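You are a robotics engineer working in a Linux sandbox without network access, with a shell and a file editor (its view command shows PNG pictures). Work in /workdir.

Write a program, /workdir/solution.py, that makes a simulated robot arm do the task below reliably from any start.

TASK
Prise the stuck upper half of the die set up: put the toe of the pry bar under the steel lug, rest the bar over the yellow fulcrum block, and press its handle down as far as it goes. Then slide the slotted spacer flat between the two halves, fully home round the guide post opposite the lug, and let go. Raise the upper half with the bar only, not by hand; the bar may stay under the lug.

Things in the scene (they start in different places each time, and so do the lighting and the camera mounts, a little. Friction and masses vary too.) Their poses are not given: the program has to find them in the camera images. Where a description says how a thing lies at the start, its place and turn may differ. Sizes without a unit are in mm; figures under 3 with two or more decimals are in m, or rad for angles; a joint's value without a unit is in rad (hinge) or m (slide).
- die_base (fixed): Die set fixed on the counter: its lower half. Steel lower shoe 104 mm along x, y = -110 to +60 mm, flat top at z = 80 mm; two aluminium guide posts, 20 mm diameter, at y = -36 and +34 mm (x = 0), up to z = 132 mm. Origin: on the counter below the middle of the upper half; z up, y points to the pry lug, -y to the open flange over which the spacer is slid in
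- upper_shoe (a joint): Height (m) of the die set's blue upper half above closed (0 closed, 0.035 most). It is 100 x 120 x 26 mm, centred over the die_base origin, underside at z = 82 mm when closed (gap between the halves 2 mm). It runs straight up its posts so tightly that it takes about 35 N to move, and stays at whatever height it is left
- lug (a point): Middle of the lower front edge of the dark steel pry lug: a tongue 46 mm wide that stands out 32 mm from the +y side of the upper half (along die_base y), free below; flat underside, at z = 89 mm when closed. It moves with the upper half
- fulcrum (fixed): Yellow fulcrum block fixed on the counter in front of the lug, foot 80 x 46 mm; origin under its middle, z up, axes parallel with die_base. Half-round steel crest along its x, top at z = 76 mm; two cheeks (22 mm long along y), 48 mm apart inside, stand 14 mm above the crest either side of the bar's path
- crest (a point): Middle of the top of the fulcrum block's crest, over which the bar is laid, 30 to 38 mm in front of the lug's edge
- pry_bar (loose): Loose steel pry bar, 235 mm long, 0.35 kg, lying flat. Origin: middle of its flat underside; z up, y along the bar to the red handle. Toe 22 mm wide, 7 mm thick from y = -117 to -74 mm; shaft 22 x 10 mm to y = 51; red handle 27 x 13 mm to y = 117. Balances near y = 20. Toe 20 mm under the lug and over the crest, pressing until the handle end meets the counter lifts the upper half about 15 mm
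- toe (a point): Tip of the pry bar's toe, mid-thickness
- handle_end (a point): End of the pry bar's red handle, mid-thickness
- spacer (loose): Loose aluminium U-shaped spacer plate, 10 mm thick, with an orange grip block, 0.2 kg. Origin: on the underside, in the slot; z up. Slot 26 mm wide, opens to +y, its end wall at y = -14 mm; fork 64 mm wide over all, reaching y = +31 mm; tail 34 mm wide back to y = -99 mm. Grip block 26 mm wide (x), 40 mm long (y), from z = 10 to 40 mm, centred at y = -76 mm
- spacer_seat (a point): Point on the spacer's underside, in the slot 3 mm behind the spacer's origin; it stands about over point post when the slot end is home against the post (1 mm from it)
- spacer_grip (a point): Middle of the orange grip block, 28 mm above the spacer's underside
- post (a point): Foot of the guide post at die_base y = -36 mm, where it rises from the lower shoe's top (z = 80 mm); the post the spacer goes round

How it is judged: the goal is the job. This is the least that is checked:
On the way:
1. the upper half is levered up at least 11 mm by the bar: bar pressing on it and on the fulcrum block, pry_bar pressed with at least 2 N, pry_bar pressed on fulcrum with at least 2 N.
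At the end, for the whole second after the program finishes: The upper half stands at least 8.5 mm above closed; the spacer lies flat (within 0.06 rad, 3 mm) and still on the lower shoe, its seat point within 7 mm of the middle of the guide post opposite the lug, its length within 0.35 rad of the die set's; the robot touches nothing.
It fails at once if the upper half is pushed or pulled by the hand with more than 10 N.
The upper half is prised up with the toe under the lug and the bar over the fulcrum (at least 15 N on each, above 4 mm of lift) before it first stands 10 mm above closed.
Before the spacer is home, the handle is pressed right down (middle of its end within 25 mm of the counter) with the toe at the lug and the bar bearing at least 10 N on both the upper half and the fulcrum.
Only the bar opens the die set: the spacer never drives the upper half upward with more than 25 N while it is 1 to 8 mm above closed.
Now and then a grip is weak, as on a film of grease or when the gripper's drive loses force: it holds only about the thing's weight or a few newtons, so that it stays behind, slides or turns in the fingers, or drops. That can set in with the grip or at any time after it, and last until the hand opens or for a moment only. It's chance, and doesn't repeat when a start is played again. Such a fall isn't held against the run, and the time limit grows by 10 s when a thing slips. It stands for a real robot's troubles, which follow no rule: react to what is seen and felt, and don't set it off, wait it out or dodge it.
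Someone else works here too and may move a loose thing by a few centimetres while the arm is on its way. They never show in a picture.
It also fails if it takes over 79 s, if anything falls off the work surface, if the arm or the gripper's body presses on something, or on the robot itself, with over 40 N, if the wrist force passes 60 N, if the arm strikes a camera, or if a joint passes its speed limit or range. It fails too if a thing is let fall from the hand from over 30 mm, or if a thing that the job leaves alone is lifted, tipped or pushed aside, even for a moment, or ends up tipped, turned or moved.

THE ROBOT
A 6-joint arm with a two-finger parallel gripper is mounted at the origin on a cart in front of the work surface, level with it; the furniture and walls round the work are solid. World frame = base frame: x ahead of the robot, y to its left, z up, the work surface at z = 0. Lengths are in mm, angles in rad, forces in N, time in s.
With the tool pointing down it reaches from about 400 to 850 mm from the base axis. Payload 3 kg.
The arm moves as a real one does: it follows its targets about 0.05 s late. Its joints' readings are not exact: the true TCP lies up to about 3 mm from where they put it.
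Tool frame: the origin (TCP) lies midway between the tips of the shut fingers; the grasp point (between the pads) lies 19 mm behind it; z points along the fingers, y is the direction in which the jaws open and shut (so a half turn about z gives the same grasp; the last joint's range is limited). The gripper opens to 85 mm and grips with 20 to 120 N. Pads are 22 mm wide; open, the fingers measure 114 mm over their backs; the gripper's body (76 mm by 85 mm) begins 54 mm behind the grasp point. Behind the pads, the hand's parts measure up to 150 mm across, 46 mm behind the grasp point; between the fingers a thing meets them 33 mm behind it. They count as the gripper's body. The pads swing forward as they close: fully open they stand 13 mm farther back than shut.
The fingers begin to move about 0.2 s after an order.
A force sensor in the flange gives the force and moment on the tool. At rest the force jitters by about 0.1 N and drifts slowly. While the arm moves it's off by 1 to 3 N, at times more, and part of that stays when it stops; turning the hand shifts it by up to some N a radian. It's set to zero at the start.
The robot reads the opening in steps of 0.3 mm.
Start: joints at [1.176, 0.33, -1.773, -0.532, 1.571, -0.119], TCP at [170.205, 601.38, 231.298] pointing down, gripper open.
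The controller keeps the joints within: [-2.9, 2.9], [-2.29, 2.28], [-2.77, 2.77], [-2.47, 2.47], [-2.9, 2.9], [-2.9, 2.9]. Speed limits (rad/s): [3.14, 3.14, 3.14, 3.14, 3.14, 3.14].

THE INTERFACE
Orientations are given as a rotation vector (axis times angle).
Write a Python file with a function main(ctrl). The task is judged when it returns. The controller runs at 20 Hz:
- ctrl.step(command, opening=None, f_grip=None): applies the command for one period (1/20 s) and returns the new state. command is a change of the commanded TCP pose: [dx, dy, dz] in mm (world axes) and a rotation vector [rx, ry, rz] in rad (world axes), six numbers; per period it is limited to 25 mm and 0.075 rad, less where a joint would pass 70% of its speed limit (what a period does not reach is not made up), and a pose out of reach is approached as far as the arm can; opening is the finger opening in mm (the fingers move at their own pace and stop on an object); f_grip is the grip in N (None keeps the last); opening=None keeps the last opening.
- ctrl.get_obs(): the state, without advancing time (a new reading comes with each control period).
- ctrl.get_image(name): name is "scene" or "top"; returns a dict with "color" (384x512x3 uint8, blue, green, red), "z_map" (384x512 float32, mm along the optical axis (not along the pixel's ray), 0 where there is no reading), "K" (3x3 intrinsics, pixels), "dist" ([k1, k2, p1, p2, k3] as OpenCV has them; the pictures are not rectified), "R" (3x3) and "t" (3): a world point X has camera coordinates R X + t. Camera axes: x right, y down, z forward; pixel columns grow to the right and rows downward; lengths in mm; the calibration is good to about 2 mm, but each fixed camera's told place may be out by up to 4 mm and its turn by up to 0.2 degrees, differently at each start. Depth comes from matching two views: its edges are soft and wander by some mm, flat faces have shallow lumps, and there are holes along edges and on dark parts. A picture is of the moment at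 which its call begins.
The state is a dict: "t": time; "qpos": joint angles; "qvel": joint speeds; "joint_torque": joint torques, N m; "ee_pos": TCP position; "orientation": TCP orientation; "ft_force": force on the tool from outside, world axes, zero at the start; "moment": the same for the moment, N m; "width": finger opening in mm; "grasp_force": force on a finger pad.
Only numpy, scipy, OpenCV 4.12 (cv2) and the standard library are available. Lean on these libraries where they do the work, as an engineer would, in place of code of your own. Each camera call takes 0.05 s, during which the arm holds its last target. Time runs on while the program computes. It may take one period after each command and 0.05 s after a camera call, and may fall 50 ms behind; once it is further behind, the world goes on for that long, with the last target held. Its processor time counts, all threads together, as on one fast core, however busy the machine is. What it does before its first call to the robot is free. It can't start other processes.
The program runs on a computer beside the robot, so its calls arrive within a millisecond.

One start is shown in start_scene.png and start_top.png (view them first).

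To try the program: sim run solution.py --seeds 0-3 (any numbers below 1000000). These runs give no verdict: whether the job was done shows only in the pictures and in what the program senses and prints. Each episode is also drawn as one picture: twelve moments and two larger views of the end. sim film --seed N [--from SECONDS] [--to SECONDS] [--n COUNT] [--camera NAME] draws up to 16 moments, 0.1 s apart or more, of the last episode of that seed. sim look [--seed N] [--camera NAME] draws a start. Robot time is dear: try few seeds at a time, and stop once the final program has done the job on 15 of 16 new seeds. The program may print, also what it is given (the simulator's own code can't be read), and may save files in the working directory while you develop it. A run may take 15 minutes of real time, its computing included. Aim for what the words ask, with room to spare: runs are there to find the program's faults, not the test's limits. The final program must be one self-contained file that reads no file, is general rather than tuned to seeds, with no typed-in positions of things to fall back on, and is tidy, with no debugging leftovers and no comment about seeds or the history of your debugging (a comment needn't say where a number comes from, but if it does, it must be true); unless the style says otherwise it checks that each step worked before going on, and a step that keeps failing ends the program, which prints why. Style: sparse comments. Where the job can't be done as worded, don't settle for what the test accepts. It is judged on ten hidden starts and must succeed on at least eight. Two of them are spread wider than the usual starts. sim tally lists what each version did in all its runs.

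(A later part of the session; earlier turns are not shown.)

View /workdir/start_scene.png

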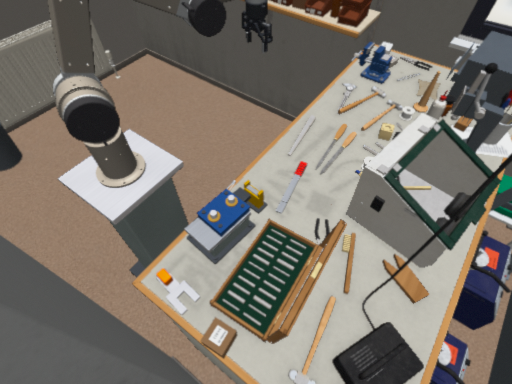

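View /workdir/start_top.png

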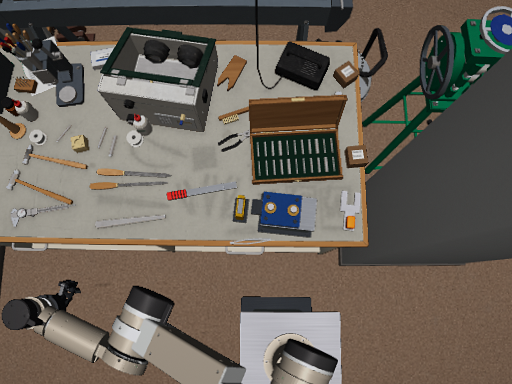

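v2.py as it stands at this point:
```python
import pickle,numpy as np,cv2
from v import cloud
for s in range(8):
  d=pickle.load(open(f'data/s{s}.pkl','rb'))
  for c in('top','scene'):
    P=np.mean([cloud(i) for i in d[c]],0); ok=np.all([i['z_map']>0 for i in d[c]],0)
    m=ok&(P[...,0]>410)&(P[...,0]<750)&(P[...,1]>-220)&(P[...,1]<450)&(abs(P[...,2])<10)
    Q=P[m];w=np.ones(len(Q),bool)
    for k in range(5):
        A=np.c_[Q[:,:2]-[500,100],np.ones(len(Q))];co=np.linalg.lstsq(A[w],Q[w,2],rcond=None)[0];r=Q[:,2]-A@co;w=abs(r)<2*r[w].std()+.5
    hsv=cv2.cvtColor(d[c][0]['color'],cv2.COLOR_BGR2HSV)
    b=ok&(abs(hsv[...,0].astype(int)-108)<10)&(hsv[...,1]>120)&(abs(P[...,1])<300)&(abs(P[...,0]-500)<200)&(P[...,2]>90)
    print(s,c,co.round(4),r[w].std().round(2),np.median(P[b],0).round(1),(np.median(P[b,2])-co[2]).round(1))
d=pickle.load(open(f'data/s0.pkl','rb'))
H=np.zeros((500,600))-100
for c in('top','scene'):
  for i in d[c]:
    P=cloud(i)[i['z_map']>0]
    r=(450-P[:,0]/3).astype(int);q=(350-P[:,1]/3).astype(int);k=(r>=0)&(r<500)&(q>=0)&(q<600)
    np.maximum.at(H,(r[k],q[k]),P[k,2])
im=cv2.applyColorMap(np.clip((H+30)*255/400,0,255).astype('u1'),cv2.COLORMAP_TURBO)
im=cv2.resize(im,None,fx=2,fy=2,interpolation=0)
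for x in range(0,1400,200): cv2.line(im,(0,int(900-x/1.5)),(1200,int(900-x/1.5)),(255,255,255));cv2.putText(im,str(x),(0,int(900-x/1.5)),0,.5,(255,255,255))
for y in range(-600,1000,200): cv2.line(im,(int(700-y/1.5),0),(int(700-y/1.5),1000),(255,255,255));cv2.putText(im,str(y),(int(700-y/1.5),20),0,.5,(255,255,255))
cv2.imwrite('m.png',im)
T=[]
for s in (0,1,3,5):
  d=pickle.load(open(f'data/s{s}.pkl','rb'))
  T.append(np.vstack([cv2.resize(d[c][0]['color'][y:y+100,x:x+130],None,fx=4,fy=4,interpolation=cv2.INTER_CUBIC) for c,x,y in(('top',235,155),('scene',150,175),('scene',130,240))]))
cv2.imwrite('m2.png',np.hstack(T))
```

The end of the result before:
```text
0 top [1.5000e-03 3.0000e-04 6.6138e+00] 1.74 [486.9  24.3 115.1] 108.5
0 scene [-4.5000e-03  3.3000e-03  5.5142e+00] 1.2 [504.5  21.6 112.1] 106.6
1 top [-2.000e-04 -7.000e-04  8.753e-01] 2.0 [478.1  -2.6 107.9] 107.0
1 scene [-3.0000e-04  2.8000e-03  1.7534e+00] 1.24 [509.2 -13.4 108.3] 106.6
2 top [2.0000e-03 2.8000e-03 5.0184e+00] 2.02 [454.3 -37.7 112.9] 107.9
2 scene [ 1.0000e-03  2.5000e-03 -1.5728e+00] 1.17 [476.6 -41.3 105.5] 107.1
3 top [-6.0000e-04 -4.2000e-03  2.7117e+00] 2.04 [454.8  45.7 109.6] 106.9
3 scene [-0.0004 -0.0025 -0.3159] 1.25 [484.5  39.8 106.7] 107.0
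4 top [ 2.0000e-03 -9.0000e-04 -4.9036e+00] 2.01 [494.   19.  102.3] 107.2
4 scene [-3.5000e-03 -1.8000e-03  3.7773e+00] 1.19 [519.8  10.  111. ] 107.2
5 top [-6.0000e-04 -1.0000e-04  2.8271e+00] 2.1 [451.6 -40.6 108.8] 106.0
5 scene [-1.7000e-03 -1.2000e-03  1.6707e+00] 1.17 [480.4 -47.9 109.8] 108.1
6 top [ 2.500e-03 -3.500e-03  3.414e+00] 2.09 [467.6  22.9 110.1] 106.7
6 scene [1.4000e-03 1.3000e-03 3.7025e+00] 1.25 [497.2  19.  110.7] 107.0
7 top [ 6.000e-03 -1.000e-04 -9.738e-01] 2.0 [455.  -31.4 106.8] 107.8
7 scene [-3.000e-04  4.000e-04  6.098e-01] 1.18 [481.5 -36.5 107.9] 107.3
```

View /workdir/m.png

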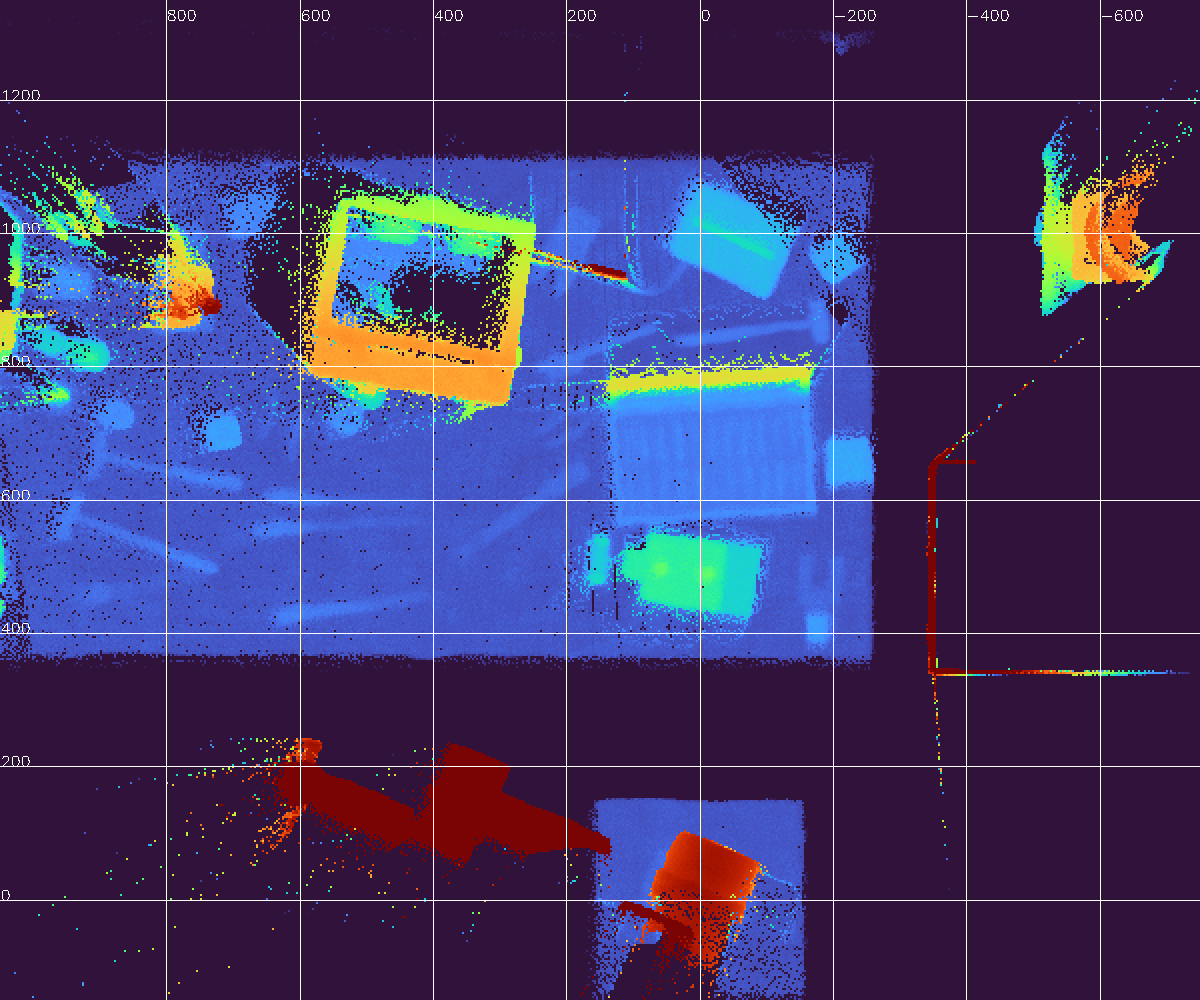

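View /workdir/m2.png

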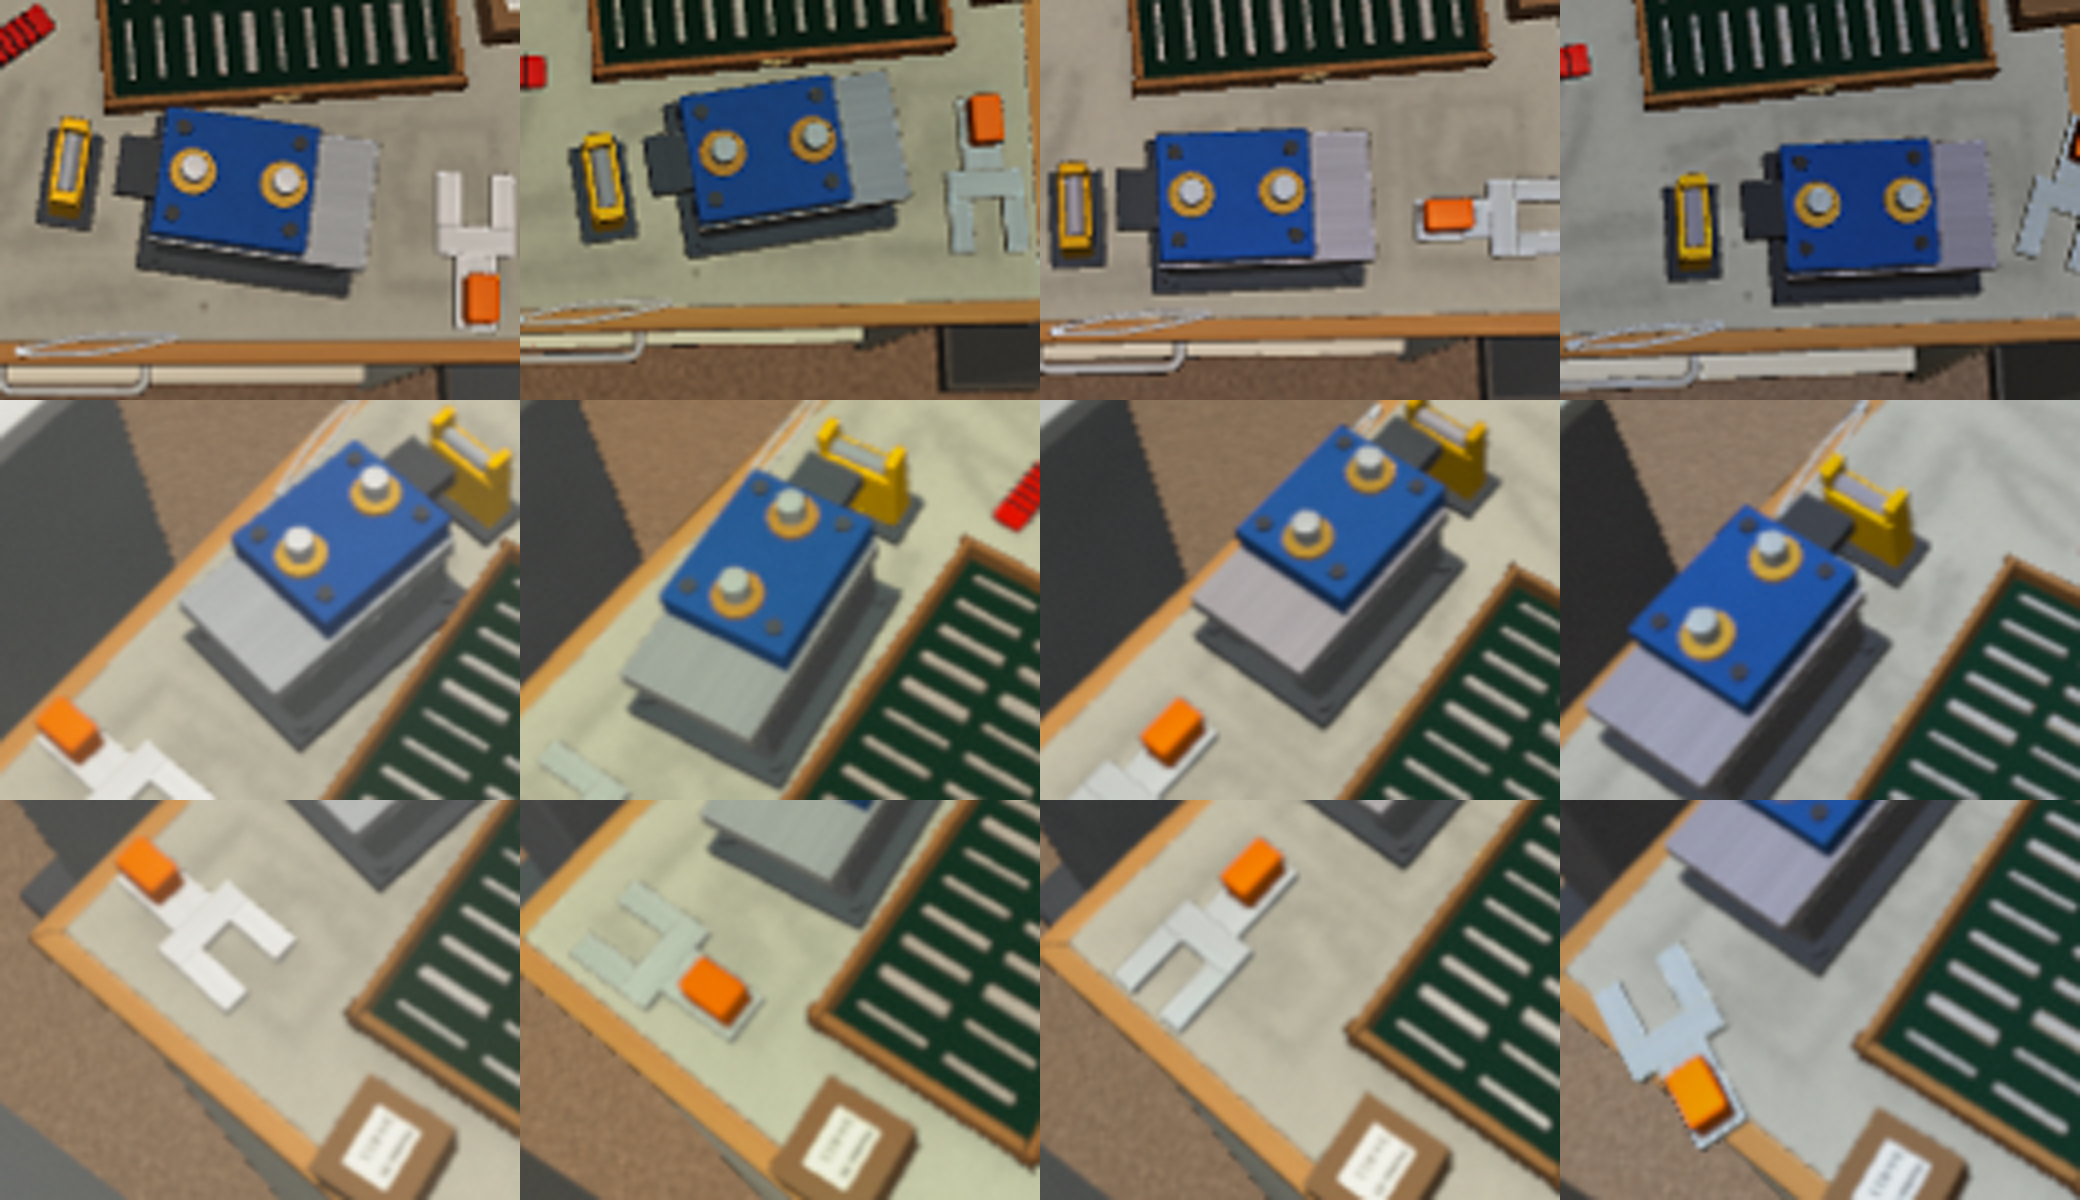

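```bash
cd /workdir; cat > vis.py <<'E'
"""Prise a die set open with a pry bar and slide a spacer in. Units: mm, rad, N, s."""
from dataclasses import dataclass
from functools import cached_property

import cv2
import numpy as np
from scipy import ndimage
from scipy.spatial.transform import Rotation

cv2.setNumThreads(1)

CAMERAS = ("scene", "top")
SHOE_TOP, UPPER_TOP, CREST_TOP = 80.0, 108.0, 76.0
LUG_EDGE, POST_Y, TOE_Y, END_Y = 92.0, -36.0, -117.0, 117.0


class Failed(Exception):
    """A step did not work."""


def frame(p=(0, 0, 0), yaw=0.0, pitch=0.0, roll=0.0):
    """4x4 pose; pitch is about the thing's own x axis, roll about its y axis."""
    T = np.eye(4)
    T[:3, :3] = Rotation.from_euler("ZXY", [yaw, pitch, roll]).as_matrix()
    T[:3, 3] = p
    return T


def apply(T, points):
    return np.asarray(points, float) @ T[:3, :3].T + T[:3, 3]


def angles(T):
    return Rotation.from_matrix(T[:3, :3]).as_euler("ZXY")


def wrap(angle):
    return (angle + np.pi) % (2 * np.pi) - np.pi


# ---------------------------------------------------------------- shapes

@dataclass
class Shape:
    """Boxes (x0, x1, y0, y1, z0, z1, material); the last one bears the telltale colour."""
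    name: str
    boxes: list
    hue: tuple

    @cached_property
    def corners(self):
        return np.array([[(x, y, z) for x in b[0:2] for y in b[2:4] for z in b[4:6]]
                         for b in self.boxes], float)

    @cached_property
    def mark(self):
        return self.corners[-1, 1::2].mean(0)

    @cached_property
    def centre(self):
        points = self.corners.reshape(-1, 3)
        return (points.min(0) + points.max(0)) / 2

    @cached_property
    def skin(self):
        """Points on the open top faces, clear of their edges."""
        points = [(x, y, b[5]) for b in self.boxes
                  for x in np.linspace(b[0] + 8, b[1] - 8, 1 + int((b[1] - b[0]) / 25))
                  for y in np.arange(b[2] + 6, b[3] - 4, 8)]
        return np.array([p for p in points if not any(
            b[5] > p[2] + 5 and b[0] - 8 < p[0] < b[1] + 8 and b[2] - 8 < p[1] < b[3] + 8
            for b in self.boxes)])


BAR = Shape("pry bar", [(-11, 11, -117, -74, 0, 7, 0), (-11, 11, -74, 51, 0, 10, 0),
                        (-13.5, 13.5, 51, 117, 0, 13, 1)], (-8, 5))
SPACER = Shape("spacer", [(-32, -13, -14, 31, 0, 10, 0), (13, 32, -14, 31, 0, 10, 0),
                          (-32, 32, -36, -14, 0, 10, 0), (-17, 17, -99, -36, 0, 10, 0),
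                          (-13, 13, -96, -56, 10, 40, 1)], (6, 19))
UPPER = Shape("upper half", [(-50, 50, -60, 60, 82, 108, 0)], (98, 122))
FULCRUM = Shape("fulcrum block", [(-32, 32, -11, 11, 8, 68, 0), (-24, 24, -7, 7, 68, 74, 1),
                                  (-32, -24, -11, 11, 68, 90, 0), (24, 32, -11, 11, 68, 90, 0)],
                (19, 33))
FACES = {(0, 0): [0, 1, 3, 2], (0, 1): [4, 5, 7, 6], (1, 0): [0, 1, 5, 4],
         (1, 1): [2, 3, 7, 6], (2, 0): [0, 2, 6, 4], (2, 1): [1, 3, 7, 5]}


# ---------------------------------------------------------------- vision

class Camera:
    """A fixed camera; `shift` corrects its told place."""

    def __init__(self, picture):
        self.K, self.dist, self.R, t = (np.array(picture[k], float) for k in ("K", "dist", "R", "t"))
        self.place = -self.R.T @ t
        h, w = picture["z_map"].shape
        pixels = np.dstack(np.meshgrid(np.arange(w), np.arange(h))).astype(np.float32)
        flat = cv2.undistortPoints(pixels.reshape(-1, 1, 2), self.K, self.dist).reshape(h, w, 2)
        self.rays = (np.dstack([flat, np.ones((h, w))]) @ self.R).astype(np.float32)

    def project(self, points):
        """Pixels and depths of world points."""
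        c = (points - self.place) @ self.R.T
        flat = c[..., :2] / c[..., 2:]
        r2 = (flat ** 2).sum(-1, keepdims=True)
        flat = flat * (1 + r2 * (self.dist[0] + r2 * (self.dist[1] + r2 * self.dist[4])))
        return flat * self.K.diagonal()[:2] + self.K[:2, 2], c[..., 2]


class View:
    """The mean of some pictures from one camera; `hand` is a list of world boxes that hide things."""

    def __init__(self, camera, pictures, hand=()):
        self.camera = camera
        self.colour = np.mean([p["color"] for p in pictures], 0, dtype=np.float32)
        self.hsv = cv2.cvtColor(pictures[-1]["color"], cv2.COLOR_BGR2HSV)
        depths = np.array([p["z_map"] for p in pictures])
        self.depth = depths.sum(0) / np.maximum((depths > 0).sum(0), 1).astype(np.float32)
        hidden = np.zeros(self.depth.shape, np.uint8)
        for box in hand:
            cv2.fillConvexPoly(hidden, cv2.convexHull(np.rint(camera.project(box)[0]).astype(np.int32)), 1)
        self.hidden = hidden > 0

    def cloud(self, mask):
        return self.camera.place + self.camera.rays[mask] * self.depth[mask][:, None]

    def coloured(self, shape):
        """World points of each patch in the shape's colour within the arm's part of the counter."""
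        low, high = shape.hue
        mask = (((self.hsv[..., 0].astype(np.int16) - low) % 180 <= high - low)
                & (self.hsv[..., 1] > (120 if shape is UPPER else 185)) & (self.hsv[..., 2] > 45))
        labels, _ = ndimage.label(cv2.dilate(mask.astype(np.uint8), np.ones((3, 3))))
        mask &= self.depth > 0
        points, labels = self.cloud(mask), labels[mask]
        near = ((points[:, 0] > 250) & (np.hypot(points[:, 0], points[:, 1]) < 870)
                & (points[:, 2] > -10) & (points[:, 2] < 170))
        points, labels = points[near], labels[near]
        patches = [points[labels == i] for i in np.flatnonzero(np.bincount(labels) >= 15)]
        return sorted(patches, key=len, reverse=True)

    def depth_error(self, points):
        """How far behind the points the seen surface lies; NaN where there is no telling."""
        pixels, depth = self.camera.project(points)
        h, w = self.depth.shape
        u = np.clip(np.rint(pixels[..., 0]).astype(int), 0, w - 1)
        v = np.clip(np.rint(pixels[..., 1]).astype(int), 0, h - 1)
        error = self.depth[v, u] - depth
        error[(self.depth[v, u] == 0) | self.hidden[v, u] | (error < -70)] = np.nan
        return error


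class Sketch:
    """A shape drawn over a window of one view, with colours taken from that view."""
    FINE = 4

    def __init__(self, view, shape, pose):
        self.camera, self.shape = view.camera, shape
        pixels, depth = view.camera.project(apply(pose, shape.corners.reshape(-1, 3)))
        limit = np.array(view.depth.shape[::-1])
        self.low = np.clip(pixels.min(0).astype(int) - 8, 0, limit - 2)
        high = np.clip(pixels.max(0).astype(int) + 10, self.low + 2, limit)
        self.size = tuple(int(n) for n in high - self.low)
        window = np.s_[self.low[1]:high[1], self.low[0]:high[0]]
        self.picture = view.colour[window]
        in_front = (view.depth[window] > 0) & (view.depth[window] < depth.min() - 60)
        self.seen = ~(view.hidden[window] | ndimage.binary_dilation(in_front, iterations=3))

        eye = apply(np.linalg.inv(pose), view.camera.place)
        boxes = np.array(shape.boxes, float)
        distance = np.linalg.norm(np.clip(eye, boxes[:, 0:6:2], boxes[:, 1:6:2]) - eye, axis=1)
        self.faces = [(i, FACES[axis, side], int(3 * boxes[i, 6] + axis))
                      for i in np.lexsort((-distance, boxes[:, 4])) for axis, side in FACES
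                      if (eye[axis] - boxes[i, 2 * axis + side]) * (2 * side - 1) > 0]

    def draw(self, pose, palette):
        pixels = self.camera.project(apply(pose, self.shape.corners))[0]
        pixels = np.rint(((pixels - self.low + 0.5) * self.FINE - 0.5) * 16).astype(np.int32)
        canvas = np.zeros((self.size[1] * self.FINE, self.size[0] * self.FINE, palette.shape[1]), np.uint8)
        for box, face, paint in self.faces:
            cv2.fillConvexPoly(canvas, pixels[box, face], palette[paint].tolist(), shift=4)
        small = cv2.resize(canvas, self.size, interpolation=cv2.INTER_AREA).astype(np.float32)
        return cv2.GaussianBlur(small, (3, 3), 0.55)

    def equations(self, pose, nudged, margin):
        """Weighted Jacobian and residual of the picture against the drawing."""
        unit = 255 * np.eye(6)
        cover = np.dstack([self.draw(pose, unit[:, :3]), self.draw(pose, unit[:, 3:])]) / 255
        alpha = cover.sum(2)
        inside = ndimage.binary_dilation(alpha > 0.15, iterations=margin) | ~self.seen
        use = self.seen & (alpha > 0.01)
        if inside.all() or use.sum() < 20:
            return np.zeros((0, len(nudged))), np.zeros(0)
        nearest = ndimage.distance_transform_edt(inside, return_distances=False, return_indices=True)
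        behind = cv2.blur(self.picture[tuple(nearest)], (3, 3))[use]
        cover, own = cover[use], self.picture[use] - (1 - alpha[use, None]) * behind
        weight = np.ones((len(own), 1))
        prior = cover.T @ self.picture[use] / (cover.sum(0)[:, None] + 1e-6)
        for _ in range(3):
            colours = np.linalg.solve((cover * weight).T @ cover + 0.3 * np.eye(6),
                                      (cover * weight).T @ own + 0.3 * prior)
            residual = own - cover @ colours
            weight = 1 / (1 + (residual ** 2).sum(1, keepdims=True) / (20.0 * margin) ** 2)
        palette = np.c_[np.clip(colours, 0, 255), np.full(6, 255)]
        columns = []
        for plus, minus in nudged:
            change = (self.draw(plus, palette) - self.draw(minus, palette))[use] / 2
            columns.append(change[:, :3] - change[:, 3:] / 255 * behind)
        # No single high-contrast edge should outvote the rest.
        strength = np.max(np.linalg.norm(columns, axis=2), 0)[:, None]
        root = np.sqrt(weight / (1 + (strength / 30) ** 2))
        return np.stack([(c * root).ravel() for c in columns], 1), (residual * root).ravel()


def fit(shape, pose, views, freedoms):
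    """Refine a pose until the shape's drawing matches the views.

    freedoms: letters of x, y, z (world shifts), w (yaw), p (pitch), r (roll).
    """
    sketches = [Sketch(view, shape, pose) for view in views]
    middle, back = frame(shape.centre), frame(-shape.centre)
    turn = 2.5 / np.linalg.norm(np.ptp(shape.corners.reshape(-1, 3), axis=0) / 2)
    scale = {"x": 1.5, "y": 1.5, "z": 1.5, "w": turn, "p": turn, "r": 0.08}

    def moved(T, steps):
        d = dict.fromkeys(scale, 0.0) | {k: s * scale[k] for k, s in zip(freedoms, steps)}
        T = T @ middle @ frame(pitch=d["p"], roll=d["r"])
        T[:3, :3] = frame(yaw=d["w"])[:3, :3] @ T[:3, :3]
        T[:3, 3] += d["x"], d["y"], d["z"]
        return T @ back

    for margin, rounds in ((3, 4), (2, 3), (1, 4)):
        for _ in range(rounds):
            nudged = [(moved(pose, e), moved(pose, -e)) for e in np.eye(len(freedoms))]
            J, r = map(np.concatenate, zip(*(s.equations(pose, nudged, margin) for s in sketches)))
            step = np.linalg.solve(J.T @ J + 100 * np.eye(len(freedoms)), J.T @ r)
            pose = moved(pose, np.clip(1.3 * step, -2, 2))
            if np.abs(step).max() < 0.08 * margin:
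                break
    return pose


def mismatch(points, views):
    """Mean clipped depth error of sets of points (..., n, 3); what is hidden counts half."""
    errors = np.concatenate([np.minimum(np.abs(v.depth_error(points)), 10) for v in views], -1)
    known = np.isfinite(errors)
    return (np.nansum(errors, -1) + 0.1 * 6 * (~known).sum(-1)) / (known.sum(-1) + 0.1 * (~known).sum(-1))


def search(shape, views, pitches):
    """Rough pose of a loose thing: turn it about its coloured part until the depth agrees."""
    grid = np.stack(np.meshgrid(np.arange(0, 2 * np.pi, 0.05), pitches), -1).reshape(-1, 2)
    turns = Rotation.from_euler("ZX", grid).as_matrix()
    skin = (shape.skin - shape.mark) @ turns.transpose(0, 2, 1)
    lowest = ((shape.corners.reshape(-1, 3) - shape.mark) @ turns[:, 2].T).min(0)
    best, pose = np.inf, None
    for patch in (p for view in views for p in view.coloured(shape)[:3]):
        top = patch[patch[:, 2] > np.percentile(patch[:, 2], 80) - 12]
        anchor = np.r_[top[:, :2].mean(0), np.percentile(top[:, 2], 60)]
        if np.ptp(top[:, :2], axis=0).max() > 100:
            continue
        cost = mismatch(anchor + skin, views) + 0.3 * np.maximum(-5 - anchor[2] - lowest, 0)
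        i = cost.argmin()
        if cost[i] < best:
            best, pose = cost[i], frame(anchor, *grid[i]) @ frame(-shape.mark)
    if pose is None:
        raise Failed(f"cannot see the {shape.name}")
    return pose


def level(view):
    """Correct the camera's height so that the counter lies at z = 0."""
    points = view.cloud(view.depth > 0)
    z = points[(points[:, 0] > 400) & (np.hypot(points[:, 0], points[:, 1]) < 700), 2]
    height = 0.0
    for band in (14, 7, 4, 4):
        height = np.median(z[np.abs(z - height) < band])
    view.camera.place[2] -= height


def find_die(views):
    """Poses of the die set and the fulcrum; also shifts the cameras to agree on them."""
    blue = [p[np.abs(p[:, 2] - UPPER_TOP) < 6] for v in views[-1:] for p in v.coloured(UPPER)]
    if not blue:
        raise Failed("cannot see the die set")
    centre, _, turn = cv2.minAreaRect(max(blue, key=len)[:, :2].astype(np.float32))
    yellow = [np.median(p[:, :2], 0) - centre for v in views for p in v.coloured(FULCRUM)]
    yellow = [d for d in yellow if 100 < np.linalg.norm(d) < 160]
    if not yellow:
        raise Failed("cannot see the fulcrum block")
    yaws = np.radians(turn) + np.arange(4) * np.pi / 2
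    yaw = max(yaws, key=lambda a: yellow[0] @ (-np.sin(a), np.cos(a)))
    rough = frame((*centre, 0), yaw)
    places = [fit(UPPER, fit(UPPER, rough, [v], "xyw"), [v], "xyw")[:3, 3] for v in views]
    middle = np.average(places, 0, weights=(0.6, 0.4))
    for view, place in zip(views, places):
        view.camera.place += middle - place
    die = fit(UPPER, frame(middle, yaw), views, "xyw")
    return die, fit(FULCRUM, die @ frame((0, LUG_EDGE + 34, 0)), views, "xy")
E
cat > tv.py <<'E'
import pickle,time,sys
from vis import *
np.set_printoptions(precision=2,suppress=True,linewidth=200)
def overlay(v,items,S=6,half=55):
    c=v.camera.project(apply(items[0][1],items[0][0].centre))[0].astype(int)
    im=cv2.resize(cv2.getRectSubPix(v.colour.astype('u1'),(2*half+1,2*half+1),tuple(map(float,c))),None,fx=S,fy=S,interpolation=cv2.INTER_CUBIC)
    for sh,T in items:
        sk=Sketch(v,sh,T);px=(v.camera.project(apply(T,sh.corners))[0]-c+half+.5)*S-.5
        for b,f,_ in sk.faces: cv2.polylines(im,[np.rint(px[b,f]).astype('i4')],True,(0,255,0),1)
    return im
def ps(T): return np.r_[T[:3,3],np.degrees(angles(T))]
if __name__=='__main__':
  rows=[]
  for s in range(8):
    d=pickle.load(open(f'data/s{s}.pkl','rb'))
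    t=time.process_time()
    vs=[View(Camera(d[c][0]),d[c]) for c in CAMERAS]
    for v in vs: level(v)
    p0=[v.camera.place.copy() for v in vs]
    die,ful=find_die(vs)
    print(s,'die',ps(die),'ful',ps(np.linalg.inv(die)@ful)[:2],'shift',vs[1].camera.place-p0[1],'dyaw',[ps(fit(UPPER,die,[v],'xyw'))[3].round(2) for v in vs],round(time.process_time()-t,2))
    ims=[overlay(v,[(UPPER,die),(FULCRUM,ful)],4) for v in vs[:1]]
    for sh in (BAR,SPACER):
        t=time.process_time()
        r=search(sh,vs,np.arange(-.7,.71,.07));t1=time.process_time()
        f6=fit(sh,r,vs,'xyzwp');t2=time.process_time()
        fl=frame((*f6[:2,3],0),angles(f6)[0]);f=fit(sh,fl,vs,'xyw')
        print('   ',sh.name,ps(r),ps(f6),ps(f),mismatch(apply(f,sh.skin),vs).round(1),[(ps(fit(sh,f,[v],'xyw'))-ps(f))[[0,1,3]] for v in vs],round(t1-t,2),round(t2-t1,2),[[len(p) for p in v.coloured(sh)] for v in vs])
        ims+=[overlay(v,[(sh,f)],4) for v in vs]
    rows.append(np.hstack(ims))
  cv2.imwrite('m.png',np.vstack([rows[i] for i in (0,1,5)]))
E
python3 tv.py
```

View /workdir/m.png

```text
0 die [490.92  26.18   0.    -8.46   0.     0.  ] ful [  0.7  128.19] shift [-0.97  0.32  0.  ] dyaw [np.float64(-8.44), np.float64(-8.59)] 0.27
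    pry bar [ 586.94  260.15   -0.03 -145.14    0.      0.  ] [ 582.92  266.82   -0.47 -144.98   -1.33    0.  ] [ 583.22  266.35   -0.   -145.17    0.      0.  ] 1.6 [array([ 0.51, -0.51, -0.41]), array([-0.07,  0.59,  0.26])] 0.06 0.07 [[73], [132]]
    spacer [ 485.19 -180.98   -1.    -90.71    0.      0.  ] [ 481.11 -182.03   -2.21  -92.86   -1.74    0.  ] [ 482.26 -182.01    0.    -92.77    0.      0.  ] 1.3 [array([-0.51, -0.74,  0.01]), array([0.68, 0.8 , 0.39])] 0.04 0.08 [[125], [104]]
1 die [492.01  -4.91   0.     7.88   0.     0.  ] ful [ -0.76 124.34] shift [ 6.47 -3.45  0.  ] dyaw [np.float64(8.0), np.float64(7.74)] 0.34
    pry bar [578.79 276.62  -0.81 177.62   0.     0.  ] [578.52 279.31   3.59 179.06  -0.96   0.  ] [578.98 279.67  -0.   178.57   0.     0.  ] 1.4 [array([-3.55, -2.28,  1.31]), array([0.9 , 1.43, 0.24])] 0.07 0.08 [[121], [146]]
    spacer [ 450.31 -201.96   -2.32   94.54    0.      0.  ] [ 450.38 -197.61    1.87   91.59    0.05   -0.  ] [ 449.86 -197.79    0.     91.62    0.      0.  ] 2.7 [array([-1.09, -0.32,  0.05]), array([2.05, 0.14, 0.27])] 0.09 0.14 [[153], [96, 22, 19, 15]]
2 die [458.42 -36.49  -0.    -7.01   0.     0.  ] ful [  0.52 127.49] shift [-1.2   1.23  0.  ] dyaw [np.float64(-6.81), np.float64(-7.16)] 0.33
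    pry bar [ 548.01  319.88    0.09 -110.76    0.      0.  ] [ 544.18  322.31    1.4  -108.37   -0.68    0.  ] [ 544.27  322.9     0.   -108.66    0.      0.  ] 1.8 [array([0.15, 0.56, 0.12]), array([-0.33, -0.44, -0.05])] 0.06 0.11 [[76], [112]]
    spacer [ 411.59 -212.78   -1.92   85.94    0.      0.  ] [ 410.19 -211.23   -1.75   85.69   -0.23    0.  ] [ 410.56 -211.31   -0.     85.74    0.      0.  ] 2.7 [array([ 0.09, -0.02, -0.46]), array([0.14, 0.47, 0.41])] 0.09 0.11 [[143], [95, 19, 18]]
3 die [466.46  46.33   0.     1.48   0.     0.  ] ful [ -1.01 124.85] shift [2.45 1.23 0.  ] dyaw [np.float64(1.61), np.float64(1.38)] 0.3
    pry bar [ 594.75  329.12   -0.28 -122.22    0.      0.  ] [ 597.34  336.57   -5.28 -124.62    1.09    0.  ] [ 596.76  334.78    0.   -123.99    0.      0.  ] 2.1 [array([ 0.47, -1.42, -0.34]), array([-0.03,  1.33,  0.03])] 0.04 0.06 [[110], [113]]
    spacer [ 458.4  -208.87    0.42 -179.52    0.      0.  ] [ 458.83 -209.32    3.12 -179.13   -0.03    0.  ] [ 457.86 -209.27    0.   -179.28    0.      0.  ] 1.6 [array([-0.45, -0.35,  0.27]), array([1.58, 0.28, 0.09])] 0.05 0.05 [[136], [87, 17]]
4 die [504.65  16.66   0.     3.64   0.     0.  ] ful [ -0.55 125.97] shift [ 2.31 -2.83  0.  ] dyaw [np.float64(3.97), np.float64(3.55)] 0.26
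    pry bar [ 567.16  271.08   -0.6  -139.41    0.      0.  ] [ 567.1   278.69    0.87 -141.68   -1.4    -0.  ] [ 567.37  278.63    0.   -141.89    0.      0.  ] 1.7 [array([-0.81, -1.17, -0.08]), array([ 2.33,  2.06, -0.22])] 0.04 0.07 [[81], [132]]
    spacer [ 501.72 -178.87   -0.71  -62.06    0.      0.  ] [ 497.46 -176.24    1.36  -59.96   -0.79    0.  ] [ 497.31 -176.28    0.    -59.87    0.      0.  ] 1.7 [array([-0.92, -0.08, -0.1 ]), array([1.44, 0.33, 0.02])] 0.04 0.07 [[132], [96]]
5 die [460.71 -41.4    0.     0.85   0.     0.  ] ful [  0.63 127.7 ] shift [ 0.99 -1.56  0.  ] dyaw [np.float64(1.03), np.float64(0.83)] 0.29
    pry bar [ 594.17  282.74   -1.61 -170.92    0.      0.  ] [ 595.32  283.49    3.1  -171.26   -2.54    0.  ] [ 596.05  283.51    0.   -171.59    0.      0.  ] 2.0 [array([-1.47, -0.96,  0.78]), array([ 0.32,  0.77, -0.14])] 0.06 0.07 [[119], [122]]
    spacer [ 448.88 -219.23   -2.22   68.75    0.      0.  ] [ 452.21 -225.14   -0.57   70.05   -0.87   -0.  ] [ 452.03 -224.96    0.     69.98    0.      0.  ] 2.6 [array([-0.24, -0.2 ,  0.2 ]), array([ 0.32,  0.37, -0.33])] 0.07 0.08 [[169], [78, 17]]
6 die [480.9   24.16   0.    -1.69   0.     0.  ] ful [ -1.59 125.67] shift [5.31 0.24 0.  ] dyaw [np.float64(-1.58), np.float64(-1.82)] 0.37
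    pry bar [560.77 266.69   1.13 -84.98   0.     0.  ] [558.32 270.7    3.22 -86.5   -0.01   0.  ] [558.06 272.11   0.   -86.81   0.     0.  ] 1.6 [array([-1.28,  0.46,  0.2 ]), array([ 2.02, -0.98,  0.45])] 0.04 0.11 [[76], [84]]
    spacer [ 453.85 -220.16   -0.32   97.4     0.      0.  ] [ 454.7  -223.42    4.68  100.63   -0.16    0.  ] [ 452.81 -223.9     0.    100.36    0.      0.  ] 2.0 [array([-0.92,  0.35, -0.01]), array([ 4.27, -0.02,  0.24])] 0.05 0.1 [[146], [87]]
7 die [463.94 -31.65   0.    -4.78   0.     0.  ] ful [  0.43 127.98] shift [1.41 0.72 0.  ] dyaw [np.float64(-5.03), np.float64(-4.62)] 0.28
    pry bar [570.04 249.72  -0.62 157.56   0.     0.  ] [571.13 251.06   0.8  156.51  -0.36   0.  ] [570.98 251.1    0.   156.61   0.     0.  ] 1.8 [array([-0.64, -0.39,  0.02]), array([ 0.57,  0.44, -0.06])] 0.05 0.08 [[109], [127]]
    spacer [ 415.68 -218.28   -0.1    91.67    0.      0.  ] [ 417.11 -218.01    3.49   88.5     0.32   -0.  ] [ 416.16 -218.36    0.     88.4     0.      0.  ] 2.2 [array([-0.61,  0.71, -0.35]), array([ 2.33, -0.64,  0.6 ])] 0.05 0.07 [[146], [96]]
```

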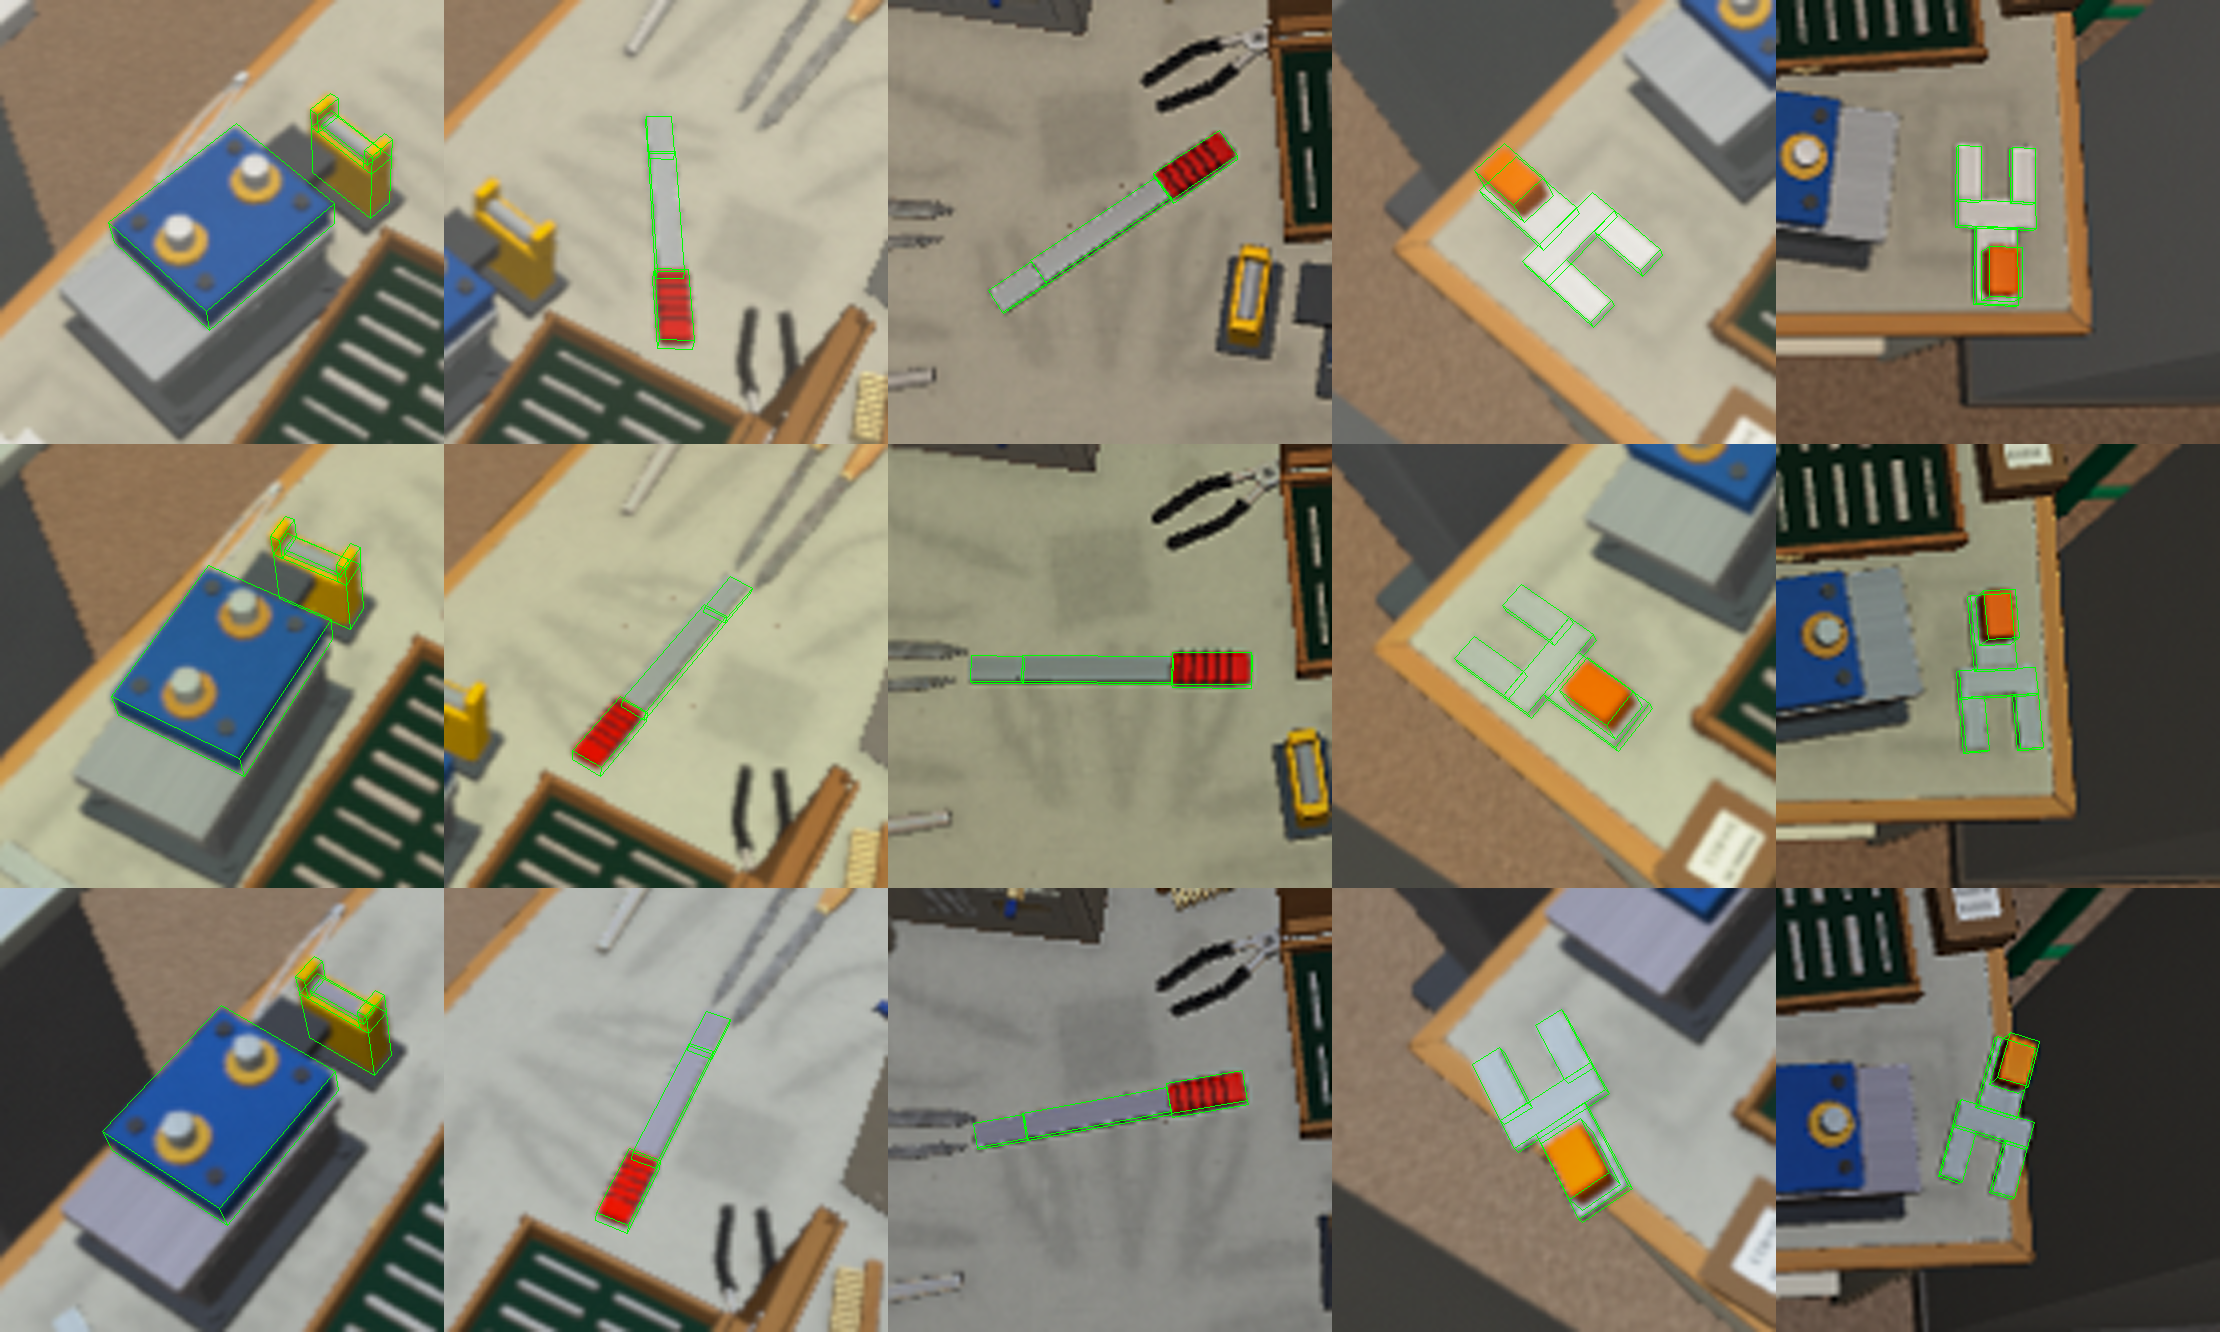

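```bash
cd /workdir; cat > tv2.py <<'E'
from tv import *
rows=[]
for s in (6,1,2):
    d=pickle.load(open(f'data/s{s}.pkl','rb'))
    vs=[View(Camera(d[c][0]),d[c]) for c in CAMERAS]
    for v in vs: level(v)
    die,ful=find_die(vs)
    for v in vs:
        print(s,[ (ps(fit(UPPER,die@frame((dx,0,0)),[v],'xyw'))-ps(die))[[0,1,3]] for dx in(-5,0,5)])
    rows.append(np.vstack([overlay(v,[(UPPER,die)],10,33) for v in vs]))
cv2.imwrite('m.png',np.hstack(rows))
E
python3 tv2.py
```

View /workdir/m.png

```text
6 [array([ 0.02, -0.01,  0.1 ]), array([0.08, 0.01, 0.11]), array([-0.06,  0.02,  0.05])]
6 [array([-0.16, -0.01, -0.13]), array([-0.14, -0.01, -0.13]), array([-0.15,  0.01, -0.14])]
1 [array([-0.37,  0.06,  0.14]), array([0.37, 0.01, 0.12]), array([ 0.12, -0.01,  0.16])]
1 [array([-0.07,  0.02, -0.12]), array([ 0.01,  0.02, -0.14]), array([ 0.79,  0.19, -0.24])]
2 [array([-0.03, -0.12,  0.27]), array([ 0.  , -0.11,  0.2 ]), array([ 2.95, -0.37,  0.35])]
2 [array([ 0.14, -0.05, -0.16]), array([ 0.14, -0.07, -0.16]), array([ 0.17, -0.08, -0.17])]
```

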